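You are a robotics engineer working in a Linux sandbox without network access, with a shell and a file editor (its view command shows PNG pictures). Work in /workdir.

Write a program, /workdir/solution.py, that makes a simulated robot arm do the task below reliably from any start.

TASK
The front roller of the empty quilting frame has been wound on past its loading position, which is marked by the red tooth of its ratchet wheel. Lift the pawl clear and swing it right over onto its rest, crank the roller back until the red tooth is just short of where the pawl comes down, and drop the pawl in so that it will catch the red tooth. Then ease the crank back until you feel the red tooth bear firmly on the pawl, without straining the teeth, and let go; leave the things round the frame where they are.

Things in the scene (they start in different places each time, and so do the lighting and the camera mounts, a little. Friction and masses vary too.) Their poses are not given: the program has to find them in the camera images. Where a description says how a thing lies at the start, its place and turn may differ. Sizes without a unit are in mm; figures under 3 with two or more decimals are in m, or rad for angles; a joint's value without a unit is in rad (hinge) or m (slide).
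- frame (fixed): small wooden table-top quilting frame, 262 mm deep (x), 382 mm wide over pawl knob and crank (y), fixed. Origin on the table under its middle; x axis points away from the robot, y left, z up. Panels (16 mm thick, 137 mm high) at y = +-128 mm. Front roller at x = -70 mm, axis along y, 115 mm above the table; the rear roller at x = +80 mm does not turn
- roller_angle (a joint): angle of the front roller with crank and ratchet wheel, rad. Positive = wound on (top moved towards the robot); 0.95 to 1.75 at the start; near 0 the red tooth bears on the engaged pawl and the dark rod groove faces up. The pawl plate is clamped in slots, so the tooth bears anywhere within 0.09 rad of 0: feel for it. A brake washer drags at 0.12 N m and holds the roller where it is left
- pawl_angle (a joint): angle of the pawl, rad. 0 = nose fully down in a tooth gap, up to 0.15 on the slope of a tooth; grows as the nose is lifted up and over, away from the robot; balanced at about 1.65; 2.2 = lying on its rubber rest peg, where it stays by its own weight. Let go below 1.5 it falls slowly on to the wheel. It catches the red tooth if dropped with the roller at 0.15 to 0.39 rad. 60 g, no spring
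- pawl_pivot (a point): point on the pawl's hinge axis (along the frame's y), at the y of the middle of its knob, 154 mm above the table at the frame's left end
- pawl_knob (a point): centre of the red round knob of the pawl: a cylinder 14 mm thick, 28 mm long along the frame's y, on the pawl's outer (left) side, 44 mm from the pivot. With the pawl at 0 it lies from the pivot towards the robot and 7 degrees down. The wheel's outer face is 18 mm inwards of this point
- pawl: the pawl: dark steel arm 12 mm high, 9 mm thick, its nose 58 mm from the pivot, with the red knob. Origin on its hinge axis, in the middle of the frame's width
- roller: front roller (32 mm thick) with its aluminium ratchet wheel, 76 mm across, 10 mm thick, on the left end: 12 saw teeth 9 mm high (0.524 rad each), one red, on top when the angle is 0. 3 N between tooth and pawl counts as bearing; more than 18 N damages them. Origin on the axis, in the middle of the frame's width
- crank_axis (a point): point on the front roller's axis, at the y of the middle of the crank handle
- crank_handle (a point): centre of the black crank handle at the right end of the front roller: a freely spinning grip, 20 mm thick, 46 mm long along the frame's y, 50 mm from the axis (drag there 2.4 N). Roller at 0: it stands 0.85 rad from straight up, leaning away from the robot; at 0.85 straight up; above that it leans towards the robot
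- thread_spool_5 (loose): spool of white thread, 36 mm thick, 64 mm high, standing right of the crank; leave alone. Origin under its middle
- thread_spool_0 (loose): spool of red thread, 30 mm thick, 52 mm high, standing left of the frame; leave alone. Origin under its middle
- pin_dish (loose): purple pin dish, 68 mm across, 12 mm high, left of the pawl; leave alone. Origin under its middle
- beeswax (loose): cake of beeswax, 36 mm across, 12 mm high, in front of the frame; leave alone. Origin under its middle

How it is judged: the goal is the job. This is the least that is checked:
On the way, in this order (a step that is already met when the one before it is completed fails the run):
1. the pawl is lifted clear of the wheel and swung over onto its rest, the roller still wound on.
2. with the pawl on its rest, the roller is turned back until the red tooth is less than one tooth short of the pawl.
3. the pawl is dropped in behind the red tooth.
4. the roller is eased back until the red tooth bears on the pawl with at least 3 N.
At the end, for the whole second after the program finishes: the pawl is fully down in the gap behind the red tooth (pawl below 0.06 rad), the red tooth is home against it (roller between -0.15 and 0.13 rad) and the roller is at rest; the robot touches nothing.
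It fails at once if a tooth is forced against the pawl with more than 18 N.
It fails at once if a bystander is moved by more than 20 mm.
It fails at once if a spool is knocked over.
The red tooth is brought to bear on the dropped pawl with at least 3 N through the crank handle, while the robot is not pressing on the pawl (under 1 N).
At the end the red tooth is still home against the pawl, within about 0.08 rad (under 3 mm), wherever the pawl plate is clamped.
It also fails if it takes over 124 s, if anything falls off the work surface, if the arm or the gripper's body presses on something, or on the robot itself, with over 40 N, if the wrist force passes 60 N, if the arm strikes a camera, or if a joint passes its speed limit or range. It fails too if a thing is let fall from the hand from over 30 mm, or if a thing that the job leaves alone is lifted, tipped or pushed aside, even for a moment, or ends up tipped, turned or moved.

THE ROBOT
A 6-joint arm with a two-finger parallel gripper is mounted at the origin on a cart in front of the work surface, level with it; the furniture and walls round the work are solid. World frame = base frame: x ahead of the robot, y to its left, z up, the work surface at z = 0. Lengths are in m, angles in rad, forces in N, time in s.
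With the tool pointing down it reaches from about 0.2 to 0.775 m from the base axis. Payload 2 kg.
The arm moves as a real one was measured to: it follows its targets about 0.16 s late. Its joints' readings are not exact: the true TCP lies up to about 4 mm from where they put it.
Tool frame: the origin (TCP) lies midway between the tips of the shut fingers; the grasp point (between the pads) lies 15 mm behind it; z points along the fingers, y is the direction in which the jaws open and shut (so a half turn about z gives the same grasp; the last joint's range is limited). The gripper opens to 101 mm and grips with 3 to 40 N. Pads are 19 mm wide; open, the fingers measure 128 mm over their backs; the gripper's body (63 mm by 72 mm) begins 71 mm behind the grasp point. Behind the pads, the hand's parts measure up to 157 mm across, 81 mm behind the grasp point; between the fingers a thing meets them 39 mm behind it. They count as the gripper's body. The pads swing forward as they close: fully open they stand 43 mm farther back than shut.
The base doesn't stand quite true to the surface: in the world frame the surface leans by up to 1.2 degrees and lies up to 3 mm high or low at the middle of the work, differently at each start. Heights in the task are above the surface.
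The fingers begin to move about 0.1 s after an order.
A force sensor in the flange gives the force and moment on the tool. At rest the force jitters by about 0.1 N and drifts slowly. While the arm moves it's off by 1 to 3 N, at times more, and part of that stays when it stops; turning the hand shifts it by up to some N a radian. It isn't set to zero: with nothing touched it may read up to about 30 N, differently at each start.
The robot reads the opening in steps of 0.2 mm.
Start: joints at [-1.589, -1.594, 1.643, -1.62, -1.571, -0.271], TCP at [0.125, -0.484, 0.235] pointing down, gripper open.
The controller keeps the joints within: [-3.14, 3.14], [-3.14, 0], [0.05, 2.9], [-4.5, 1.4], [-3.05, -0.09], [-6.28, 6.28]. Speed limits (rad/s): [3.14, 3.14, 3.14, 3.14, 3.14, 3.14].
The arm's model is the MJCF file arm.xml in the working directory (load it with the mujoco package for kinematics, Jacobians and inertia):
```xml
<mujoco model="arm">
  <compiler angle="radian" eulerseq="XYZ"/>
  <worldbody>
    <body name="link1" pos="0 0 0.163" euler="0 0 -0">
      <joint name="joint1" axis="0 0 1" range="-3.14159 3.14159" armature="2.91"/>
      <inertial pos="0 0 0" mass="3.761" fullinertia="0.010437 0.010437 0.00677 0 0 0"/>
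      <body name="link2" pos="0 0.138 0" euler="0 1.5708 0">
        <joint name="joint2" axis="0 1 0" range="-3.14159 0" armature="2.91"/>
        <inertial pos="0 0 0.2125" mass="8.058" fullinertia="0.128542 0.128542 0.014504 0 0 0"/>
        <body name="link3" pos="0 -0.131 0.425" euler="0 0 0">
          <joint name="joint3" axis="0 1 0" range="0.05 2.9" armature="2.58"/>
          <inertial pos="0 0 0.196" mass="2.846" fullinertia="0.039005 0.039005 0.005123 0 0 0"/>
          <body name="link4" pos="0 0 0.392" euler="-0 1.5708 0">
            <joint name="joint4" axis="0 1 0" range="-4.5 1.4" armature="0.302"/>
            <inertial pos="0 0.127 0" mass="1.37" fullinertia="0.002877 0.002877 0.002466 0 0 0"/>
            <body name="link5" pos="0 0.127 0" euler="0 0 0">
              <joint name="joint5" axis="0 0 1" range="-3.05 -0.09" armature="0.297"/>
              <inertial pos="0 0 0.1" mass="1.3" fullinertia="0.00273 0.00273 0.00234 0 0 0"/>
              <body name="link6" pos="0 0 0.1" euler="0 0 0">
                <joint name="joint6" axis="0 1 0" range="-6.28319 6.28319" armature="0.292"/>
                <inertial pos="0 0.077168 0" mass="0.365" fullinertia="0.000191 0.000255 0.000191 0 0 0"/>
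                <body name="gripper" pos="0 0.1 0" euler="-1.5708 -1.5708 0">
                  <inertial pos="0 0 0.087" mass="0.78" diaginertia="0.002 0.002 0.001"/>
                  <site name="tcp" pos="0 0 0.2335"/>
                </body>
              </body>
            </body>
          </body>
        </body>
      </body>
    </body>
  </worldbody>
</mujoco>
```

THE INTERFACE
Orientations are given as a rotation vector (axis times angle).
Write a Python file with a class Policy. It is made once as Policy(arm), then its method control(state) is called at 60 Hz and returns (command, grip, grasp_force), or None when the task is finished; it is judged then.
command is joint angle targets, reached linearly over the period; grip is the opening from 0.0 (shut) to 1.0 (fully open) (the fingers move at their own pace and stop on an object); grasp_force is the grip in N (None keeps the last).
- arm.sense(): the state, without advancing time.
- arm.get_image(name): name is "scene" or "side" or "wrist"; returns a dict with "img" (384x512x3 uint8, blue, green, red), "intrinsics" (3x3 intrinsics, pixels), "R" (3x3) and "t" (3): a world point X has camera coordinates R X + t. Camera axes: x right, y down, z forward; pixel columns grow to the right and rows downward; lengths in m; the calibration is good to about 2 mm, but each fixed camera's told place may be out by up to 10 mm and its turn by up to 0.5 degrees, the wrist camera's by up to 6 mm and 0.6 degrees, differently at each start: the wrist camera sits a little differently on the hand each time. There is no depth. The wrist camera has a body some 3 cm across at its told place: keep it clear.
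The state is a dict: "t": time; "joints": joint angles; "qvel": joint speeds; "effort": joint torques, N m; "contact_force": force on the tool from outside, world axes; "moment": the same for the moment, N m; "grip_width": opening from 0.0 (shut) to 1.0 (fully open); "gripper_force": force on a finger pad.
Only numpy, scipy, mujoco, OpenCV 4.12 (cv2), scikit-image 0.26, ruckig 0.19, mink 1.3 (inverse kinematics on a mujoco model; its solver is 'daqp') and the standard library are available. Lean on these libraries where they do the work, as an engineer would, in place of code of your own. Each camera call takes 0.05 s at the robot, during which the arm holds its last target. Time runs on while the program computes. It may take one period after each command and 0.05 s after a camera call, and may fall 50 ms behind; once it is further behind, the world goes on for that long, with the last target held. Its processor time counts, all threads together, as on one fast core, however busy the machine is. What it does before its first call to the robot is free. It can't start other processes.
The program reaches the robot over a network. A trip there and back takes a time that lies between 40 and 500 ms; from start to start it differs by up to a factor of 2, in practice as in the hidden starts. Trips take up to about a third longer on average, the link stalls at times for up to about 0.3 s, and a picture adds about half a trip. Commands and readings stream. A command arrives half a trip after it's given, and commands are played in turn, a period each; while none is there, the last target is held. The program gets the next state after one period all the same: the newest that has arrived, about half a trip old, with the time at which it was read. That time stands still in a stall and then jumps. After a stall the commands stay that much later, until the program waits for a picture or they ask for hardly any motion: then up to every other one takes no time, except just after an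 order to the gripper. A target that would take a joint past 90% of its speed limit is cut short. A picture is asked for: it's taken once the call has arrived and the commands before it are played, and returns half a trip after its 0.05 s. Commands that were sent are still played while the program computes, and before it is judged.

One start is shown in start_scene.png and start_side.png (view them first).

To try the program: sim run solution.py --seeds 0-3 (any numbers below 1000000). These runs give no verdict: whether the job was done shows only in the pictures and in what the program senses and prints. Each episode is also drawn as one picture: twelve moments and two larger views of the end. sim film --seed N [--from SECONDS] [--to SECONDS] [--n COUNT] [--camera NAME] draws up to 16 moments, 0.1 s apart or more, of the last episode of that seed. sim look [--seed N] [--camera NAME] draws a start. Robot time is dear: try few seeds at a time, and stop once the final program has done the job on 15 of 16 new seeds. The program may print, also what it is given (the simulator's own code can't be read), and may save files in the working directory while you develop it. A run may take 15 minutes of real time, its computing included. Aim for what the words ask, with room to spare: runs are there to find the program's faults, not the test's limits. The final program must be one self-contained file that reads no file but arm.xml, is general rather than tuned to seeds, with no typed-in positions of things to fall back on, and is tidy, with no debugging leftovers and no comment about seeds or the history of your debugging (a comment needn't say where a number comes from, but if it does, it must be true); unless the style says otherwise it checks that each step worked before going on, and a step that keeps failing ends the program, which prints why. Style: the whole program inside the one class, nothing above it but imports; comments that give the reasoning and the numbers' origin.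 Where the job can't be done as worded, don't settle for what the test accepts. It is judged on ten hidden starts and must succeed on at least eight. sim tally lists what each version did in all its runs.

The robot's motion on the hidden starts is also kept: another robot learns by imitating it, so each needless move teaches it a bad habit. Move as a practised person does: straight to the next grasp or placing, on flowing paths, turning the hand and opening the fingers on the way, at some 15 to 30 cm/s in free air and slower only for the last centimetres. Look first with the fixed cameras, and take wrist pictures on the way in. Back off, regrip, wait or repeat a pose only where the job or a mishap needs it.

View /workdir/start_scene.png

View /workdir/start_side.png

```bash
cd /workdir; ls -la; cat arm.xml; sim --help; sim run --help; sim look --help; sim film --help; nproc; python -c "import mujoco;print(mujoco.__version__)"
```

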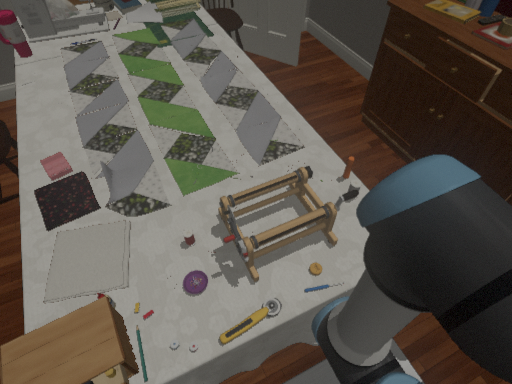

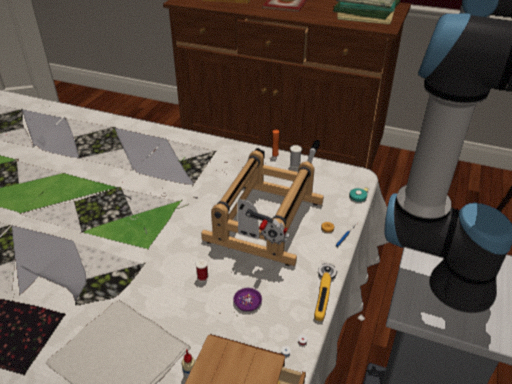

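```text
total 660
drwxr-xr-x  3 agent agent   4096 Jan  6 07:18 .
drwxr-xr-x 23 root  root    4096 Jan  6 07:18 ..
-rw-r--r--  1 agent agent   1909 Jan  1  1970 arm.xml
drwxr-xr-x  2 agent agent   4096 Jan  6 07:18 pics
-rw-r--r--  1 agent agent 302814 Jan  1  1970 start_scene.png
-rw-r--r--  1 agent agent 354573 Jan  1  1970 start_side.png
<mujoco model="arm">
  <compiler angle="radian" eulerseq="XYZ"/>
  <worldbody>
    <body name="link1" pos="0 0 0.163" euler="0 0 -0">
      <joint name="joint1" axis="0 0 1" range="-3.14159 3.14159" armature="2.91"/>
      <inertial pos="0 0 0" mass="3.761" fullinertia="0.010437 0.010437 0.00677 0 0 0"/>
      <body name="link2" pos="0 0.138 0" euler="0 1.5708 0">
        <joint name="joint2" axis="0 1 0" range="-3.14159 0" armature="2.91"/>
        <inertial pos="0 0 0.2125" mass="8.058" fullinertia="0.128542 0.128542 0.014504 0 0 0"/>
        <body name="link3" pos="0 -0.131 0.425" euler="0 0 0">
          <joint name="joint3" axis="0 1 0" range="0.05 2.9" armature="2.58"/>
          <inertial pos="0 0 0.196" mass="2.846" fullinertia="0.039005 0.039005 0.005123 0 0 0"/>
          <body name="link4" pos="0 0 0.392" euler="-0 1.5708 0">
            <joint name="joint4" axis="0 1 0" range="-4.5 1.4" armature="0.302"/>
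            <inertial pos="0 0.127 0" mass="1.37" fullinertia="0.002877 0.002877 0.002466 0 0 0"/>
            <body name="link5" pos="0 0.127 0" euler="0 0 0">
              <joint name="joint5" axis="0 0 1" range="-3.05 -0.09" armature="0.297"/>
              <inertial pos="0 0 0.1" mass="1.3" fullinertia="0.00273 0.00273 0.00234 0 0 0"/>
              <body name="link6" pos="0 0 0.1" euler="0 0 0">
                <joint name="joint6" axis="0 1 0" range="-6.28319 6.28319" armature="0.292"/>
                <inertial pos="0 0.077168 0" mass="0.365" fullinertia="0.000191 0.000255 0.000191 0 0 0"/>
                <body name="gripper" pos="0 0.1 0" euler="-1.5708 -1.5708 0">
                  <inertial pos="0 0 0.087" mass="0.78" diaginertia="0.002 0.002 0.001"/>
                  <site name="tcp" pos="0 0 0.2335"/>
                </body>
              </body>
            </body>
          </body>
        </body>
      </body>
    </body>
  </worldbody>
</mujoco>usage: sim [-h] {run,look,film,tally} ...

positional arguments:
  {run,look,film,tally}

options:
  -h, --help            show this help message and exit
usage: sim run [-h] [--seeds SEEDS] [--film] program

positional arguments:
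  program

options:
  -h, --help     show this help message and exit
  --seeds SEEDS
  --film
usage: sim look [-h] [--seed SEED] [--camera CAMERA]

options:
  -h, --help       show this help message and exit
  --seed SEED
  --camera CAMERA
usage: sim film [-h] [--seed SEED] [--from START] [--to STOP] [--n N]
                [--camera CAMERA]

options:
  -h, --help       show this help message and exit
  --seed SEED
  --from START
  --to STOP
  --n N
  --camera CAMERA
4
3.10.0
```

```bash
cd /workdir; mkdir -p d; cat > grab.py <<'E'
import numpy as np, pickle, time, os
class Policy:
    def __init__(s, arm):
        s.arm=arm
    def control(s, st):
        out={n:s.arm.get_image(n) for n in ("scene","side","wrist")}
        out['st']=st
        k=len([f for f in os.listdir('/workdir/d') if f.startswith('g')])
        pickle.dump(out,open(f'/workdir/d/g{k}.pkl','wb'))
        np.set_printoptions(precision=3,suppress=True)
        print(k,st, s.arm.sense()['t'])
        for n in ("scene","side","wrist"):
            c=out[n]; print(n,np.array(c['intrinsics']).ravel(),-np.array(c['R']).T@c['t'],np.array(c['R']))
        return None
E
sim run grab.py --seeds 0-5; ls d pics
```

```text
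seed 0: ran (2.28 s)
  peaks (forces smoothed over 0.04 s; joint_speed as a share of its limit): {'wrist_N': 0.02, 'joint_speed': 0.0}
  printed:
    1 {'t': 0.0, 'joints': array([-1.589, -1.594,  1.643, -1.62 , -1.571, -0.271]), 'qvel': array([ 0.001, -0.001, -0.003, -0.001, -0.002,  0.   ]), 'effort': array([ -0.152, -21.246, -22.529,  -2.412,   0.004,   0.002]), 'contact_force': array([ 2.707,  4.971, -8.312]), 'moment': array([ 0.17 , -0.012,  0.049]), 'gripper_force': 0.0, 'grip_width': 0.9997619047619049} 0.8833
    scene [329.788   0.    257.674   0.    329.788 191.243   0.      0.      1.   ] [0.058 0.23  0.837] [[-0.508 -0.861 -0.029]
     [-0.67   0.417 -0.614]
     [ 0.541 -0.293 -0.789]]
    side [506.92    0.    244.46    0.    506.92  190.183   0.      0.      1.   ] [0.162 0.92  0.953] [[-0.926 -0.378 -0.013]
     [-0.229  0.587 -0.776]
     [ 0.301 -0.716 -0.63 ]]
    wrist [297.565   0.    256.435   0.    297.565 189.71    0.      0.      1.   ] [ 0.159 -0.563  0.409] [[-0.968 -0.251 -0.   ]
     [-0.232  0.895  0.382]
     [-0.095  0.37  -0.924]]
seed 1: ran (2.73 s)
  peaks (forces smoothed over 0.04 s; joint_speed as a share of its limit): {'wrist_N': 0.03, 'joint_speed': 0.0}
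  printed:
    3 {'t': 0.0, 'joints': array([-1.589, -1.594,  1.643, -1.62 , -1.571, -0.271]), 'qvel': array([-0.   ,  0.001, -0.002,  0.   ,  0.002,  0.002]), 'effort': array([  0.398, -21.777, -22.489,  -2.389,   0.038,   0.005]), 'contact_force': array([ 0.677, -4.904, -2.148]), 'moment': array([ 0.016, -0.001,  0.017]), 'gripper_force': 0.0, 'grip_width': 0.9997619047619049} 1.2833
    scene [329.788   0.    257.674   0.    329.788 191.243   0.      0.      1.   ] [0.089 0.26  0.838] [[-0.456 -0.89   0.002]
     [-0.7    0.357 -0.618]
     [ 0.549 -0.284 -0.786]]
    side [506.92    0.    244.46    0.    506.92  190.183   0.      0.      1.   ] [0.196 0.937 0.969] [[-0.933 -0.36   0.012]
     [-0.238  0.591 -0.771]
     [ 0.27  -0.722 -0.637]]
    wrist [297.565   0.    256.435   0.    297.565 189.71    0.      0.      1.   ] [ 0.159 -0.563  0.409] [[-0.968 -0.251 -0.   ]
     [-0.232  0.895  0.382]
     [-0.095  0.37  -0.924]]
seed 2: ran (2.51 s)
  peaks (forces smoothed over 0.04 s; joint_speed as a share of its limit): {'wrist_N': 0.02, 'joint_speed': 0.0}
  printed:
    2 {'t': 0.0, 'joints': array([-1.589, -1.594,  1.643, -1.62 , -1.571, -0.271]), 'qvel': array([-0.001, -0.001,  0.001,  0.001,  0.001, -0.002]), 'effort': array([ -0.281, -21.14 , -22.536,  -2.416,  -0.002,  -0.004]), 'contact_force': array([-0.204, -1.733, -7.177]), 'moment': array([ 0.031, -0.11 ,  0.026]), 'gripper_force': 0.0, 'grip_width': 0.9997619047619049} 1.0917
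    scene [329.788   0.    257.674   0.    329.788 191.243   0.      0.      1.   ] [0.049 0.231 0.837] [[-0.471 -0.882 -0.017]
     [-0.687  0.38  -0.619]
     [ 0.553 -0.28  -0.785]]
    side [506.92    0.    244.46    0.    506.92  190.183   0.      0.      1.   ] [0.183 0.92  0.971] [[-0.924 -0.382 -0.032]
     [-0.223  0.603 -0.766]
     [ 0.312 -0.7   -0.642]]
    wrist [297.565   0.    256.435   0.    297.565 189.71    0.      0.      1.   ] [ 0.159 -0.563  0.409] [[-0.968 -0.251 -0.   ]
     [-0.232  0.895  0.382]
     [-0.095  0.37  -0.924]]
seed 3: ran (2.27 s)
  peaks (forces smoothed over 0.04 s; joint_speed as a share of its limit): {'wrist_N': 0.02, 'joint_speed': 0.0}
  printed:
    0 {'t': 0.0, 'joints': array([-1.589, -1.594,  1.643, -1.62 , -1.571, -0.271]), 'qvel': array([-0.001,  0.001,  0.001,  0.001,  0.   , -0.001]), 'effort': array([ -0.518, -21.47 , -22.513,  -2.396,  -0.027,  -0.001]), 'contact_force': array([2.396, 0.104, 0.445]), 'moment': array([-0.007, -0.03 ,  0.023]), 'gripper_force': 0.0, 'grip_width': 0.9997619047619049} 0.875
    scene [329.788   0.    257.674   0.    329.788 191.243   0.      0.      1.   ] [0.046 0.25  0.83 ] [[-0.436 -0.9    0.003]
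     [-0.696  0.336 -0.635]
     [ 0.57  -0.279 -0.773]]
    side [506.92    0.    244.46    0.    506.92  190.183   0.      0.      1.   ] [0.143 0.927 0.951] [[-0.907 -0.421  0.003]
     [-0.268  0.571 -0.776]
     [ 0.325 -0.705 -0.63 ]]
    wrist [297.565   0.    256.435   0.    297.565 189.71    0.      0.      1.   ] [ 0.159 -0.563  0.409] [[-0.968 -0.251 -0.   ]
     [-0.232  0.895  0.382]
     [-0.095  0.37  -0.924]]
seed 4: ran (2.36 s)
  peaks (forces smoothed over 0.04 s; joint_speed as a share of its limit): {'wrist_N': 0.02, 'joint_speed': 0.0}
  printed:
    5 {'t': 0.0, 'joints': array([-1.589, -1.594,  1.643, -1.62 , -1.571, -0.271]), 'qvel': array([-0.   ,  0.001, -0.001, -0.001, -0.001,  0.001]), 'effort': array([  0.328, -21.885, -22.488,  -2.383,   0.019,  -0.003]), 'contact_force': array([-6.093, -0.613, -1.784]), 'moment': array([-0.031,  0.168,  0.059]), 'gripper_force': 0.0, 'grip_width': 0.9997619047619049} 0.9583
    scene [329.788   0.    257.674   0.    329.788 191.243   0.      0.      1.   ] [0.079 0.268 0.863] [[-0.48  -0.877  0.015]
     [-0.699  0.372 -0.61 ]
     [ 0.53  -0.303 -0.792]]
    side [506.92    0.    244.46    0.    506.92  190.183   0.      0.      1.   ] [0.18  0.939 0.969] [[-0.912 -0.41   0.035]
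     [-0.28   0.558 -0.781]
     [ 0.301 -0.722 -0.624]]
    wrist [297.565   0.    256.435   0.    297.565 189.71    0.      0.      1.   ] [ 0.159 -0.563  0.409] [[-0.968 -0.251 -0.   ]
     [-0.232  0.895  0.382]
     [-0.095  0.37  -0.924]]
seed 5: ran (2.45 s)
  peaks (forces smoothed over 0.04 s; joint_speed as a share of its limit): {'wrist_N': 0.04, 'joint_speed': 0.0}
  printed:
    4 {'t': 0.0, 'joints': array([-1.589, -1.594,  1.643, -1.62 , -1.571, -0.271]), 'qvel': array([ 0.001,  0.002, -0.002, -0.001,  0.001, -0.   ]), 'effort': array([ -0.247, -21.019, -22.551,  -2.417,  -0.002,   0.003]), 'contact_force': array([ 1.042, -5.812, -1.171]), 'moment': array([-0.398, -0.035, -0.188]), 'gripper_force': 0.0, 'grip_width': 0.9997619047619049} 1.0417
    scene [329.788   0.    257.674   0.    329.788 191.243   0.      0.      1.   ] [0.067 0.255 0.835] [[-0.466 -0.885 -0.02 ]
     [-0.669  0.367 -0.646]
     [ 0.579 -0.288 -0.763]]
    side [506.92    0.    244.46    0.    506.92  190.183   0.      0.      1.   ] [0.189 0.909 0.967] [[-0.931 -0.364 -0.025]
     [-0.221  0.616 -0.756]
     [ 0.29  -0.698 -0.654]]
    wrist [297.565   0.    256.435   0.    297.565 189.71    0.      0.      1.   ] [ 0.159 -0.563  0.409] [[-0.968 -0.251 -0.   ]
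     [-0.232  0.895  0.382]
     [-0.095  0.37  -0.924]]
6 run
d:
g0.pkl
g1.pkl
g2.pkl
g3.pkl
g4.pkl
g5.pkl

pics:
```

```bash
cd /workdir; cat > v.py <<'E'
import pickle,cv2,numpy as np
for n,(x0,y0,x1,y1) in (('side',(170,110,370,290)),('scene',(180,140,380,320))):
    T=[]
    for k in range(6):
        c=pickle.load(open(f'd/g{k}.pkl','rb'))[n]
        T.append(cv2.resize(c['img'][y0:y1,x0:x1],None,fx=3.3,fy=3.3,interpolation=cv2.INTER_CUBIC))
    cv2.imwrite(f'pics/{n}.png',np.vstack([np.hstack(T[:3]),np.hstack(T[3:])]))
cv2.imwrite('pics/w.png',pickle.load(open(f'd/g0.pkl','rb'))['wrist']['img'])
E
python v.py
```

View /workdir/pics/side.png

View /workdir/pics/scene.png

View /workdir/pics/w.png

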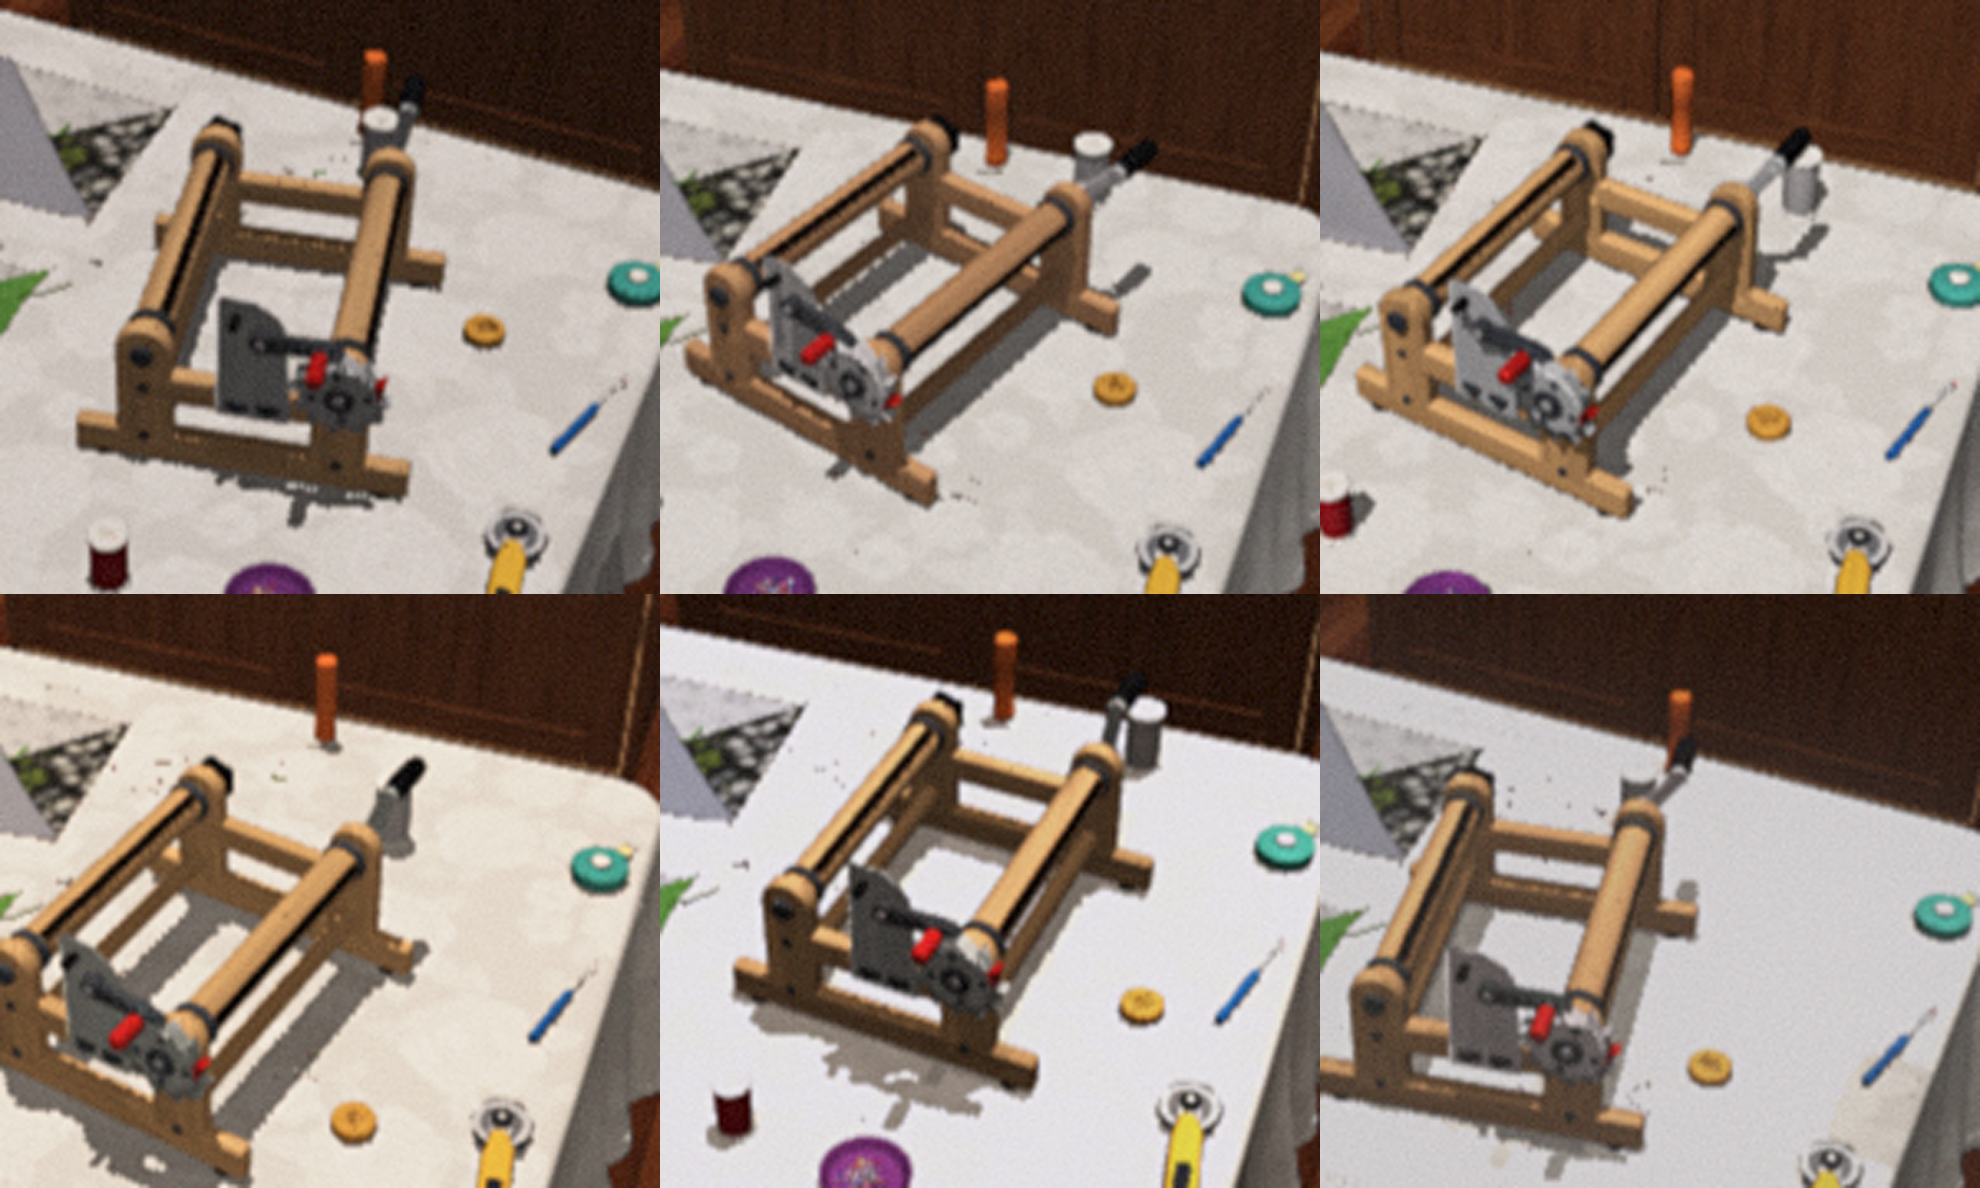

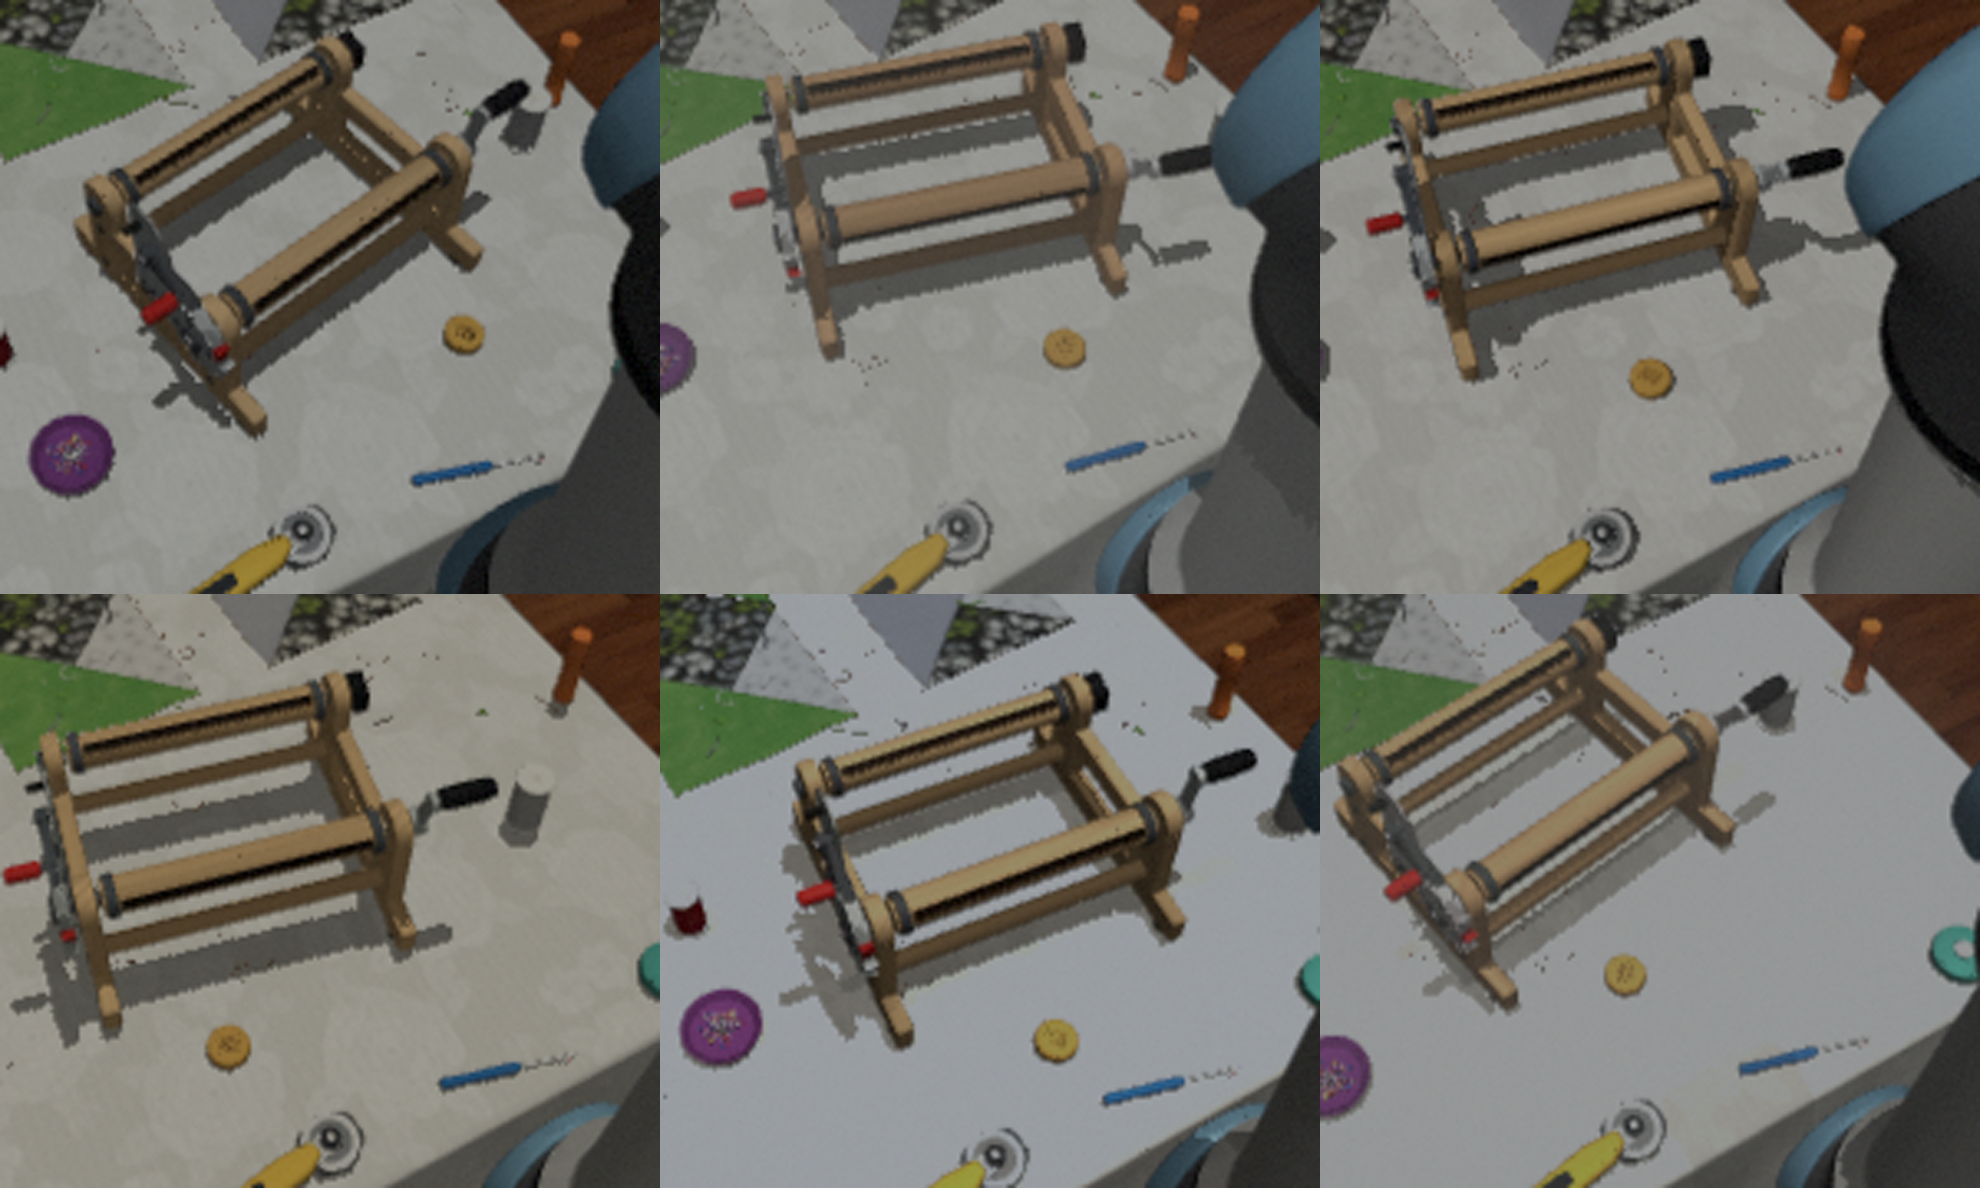

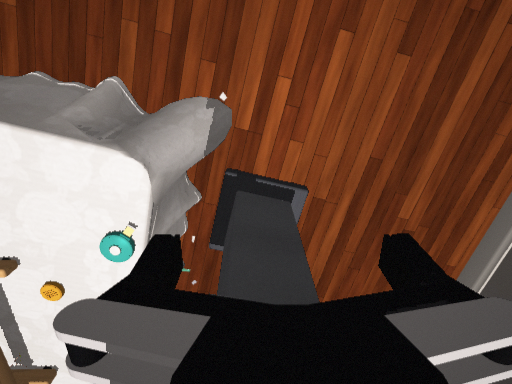

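```bash
cd /workdir; cat > u.py <<'E'
import pickle,cv2,numpy as np
np.set_printoptions(precision=4,suppress=True,linewidth=160)
def ray(c,uv):
    R=np.array(c['R']);d=R.T@np.linalg.solve(c['intrinsics'],[uv[0],uv[1],1]);return -R.T@c['t'],d/np.linalg.norm(d)
def tri(cs,uvs):
    A=0;b=0;L=[]
    for c,uv in zip(cs,uvs):
        o,d=ray(c,uv);P=np.eye(3)-np.outer(d,d);A=A+P;b=b+P@o;L.append((P,o))
    X=np.linalg.solve(A,b);return X,max(np.linalg.norm(P@(X-o)) for P,o in L)
def proj(c,X):
    p=(np.atleast_2d(X)@np.array(c['R']).T+c['t'])@np.array(c['intrinsics']).T;return p[:,:2]/p[:,2:]
E
cat > t.py <<'E'
from u import *
side=[[(317,370),(412,93)],[(818,348),(1138,156)],[(1515,367),(1794,145)],[(126,1029),(406,775)],[(927,944),(1128,690)],[(1542,1021),(1685,753)]]
scene=[[(159,308),(506,97)],[(748,198),(1187,160)],[(1384,223),(1815,162)],[(22,872),(468,794)],[(816,894),(1229,765)],[(1402,885),(1765,694)]]
for k in range(6):
    g=pickle.load(open(f'd/g{k}.pkl','rb'));o=np.array([660*(k%3),594*(k//3)])
    P=[]
    for j in range(2):
        a=(side[k][j]-o+.5)/3.3-.5+(170,110);b=(scene[k][j]-o+.5)/3.3-.5+(180,140)
        X,e=tri([g['side'],g['scene']],[a,b]);P.append(X);print(k,X,round(e,4),end=' ')
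    d=P[0]-P[1];print(np.linalg.norm(d[:2]),np.arctan2(-d[0],d[1]))
E
python t.py
```

```text
0 [0.4563 0.1281 0.1613] 0.0016 0 [ 0.5118 -0.2053  0.1768] 0.0022 0.33796698405303727 0.16473550714488985
1 [0.5816 0.1017 0.1366] 0.0039 1 [ 0.432  -0.2244  0.1304] 0.0026 0.35878565267387863 -0.4298981294159963
2 [0.5708 0.1393 0.1432] 0.0052 2 [ 0.4632 -0.1989  0.1348] 0.0061 0.35491388463918927 -0.30783563033588407
3 [0.552  0.2157 0.1585] 0.001 3 [ 0.4532 -0.1073  0.1767] 0.0002 0.33774960392489145 -0.2968277674726344
4 [0.5022 0.126  0.1608] 0.0015 4 [ 0.4546 -0.217   0.1607] 0.0027 0.346250919459204 -0.13772125115779998
5 [0.5144 0.1683 0.1541] 0.0001 5 [ 0.5443 -0.1855  0.1522] 0.0011 0.3551008842854024 0.08416765450103675
```

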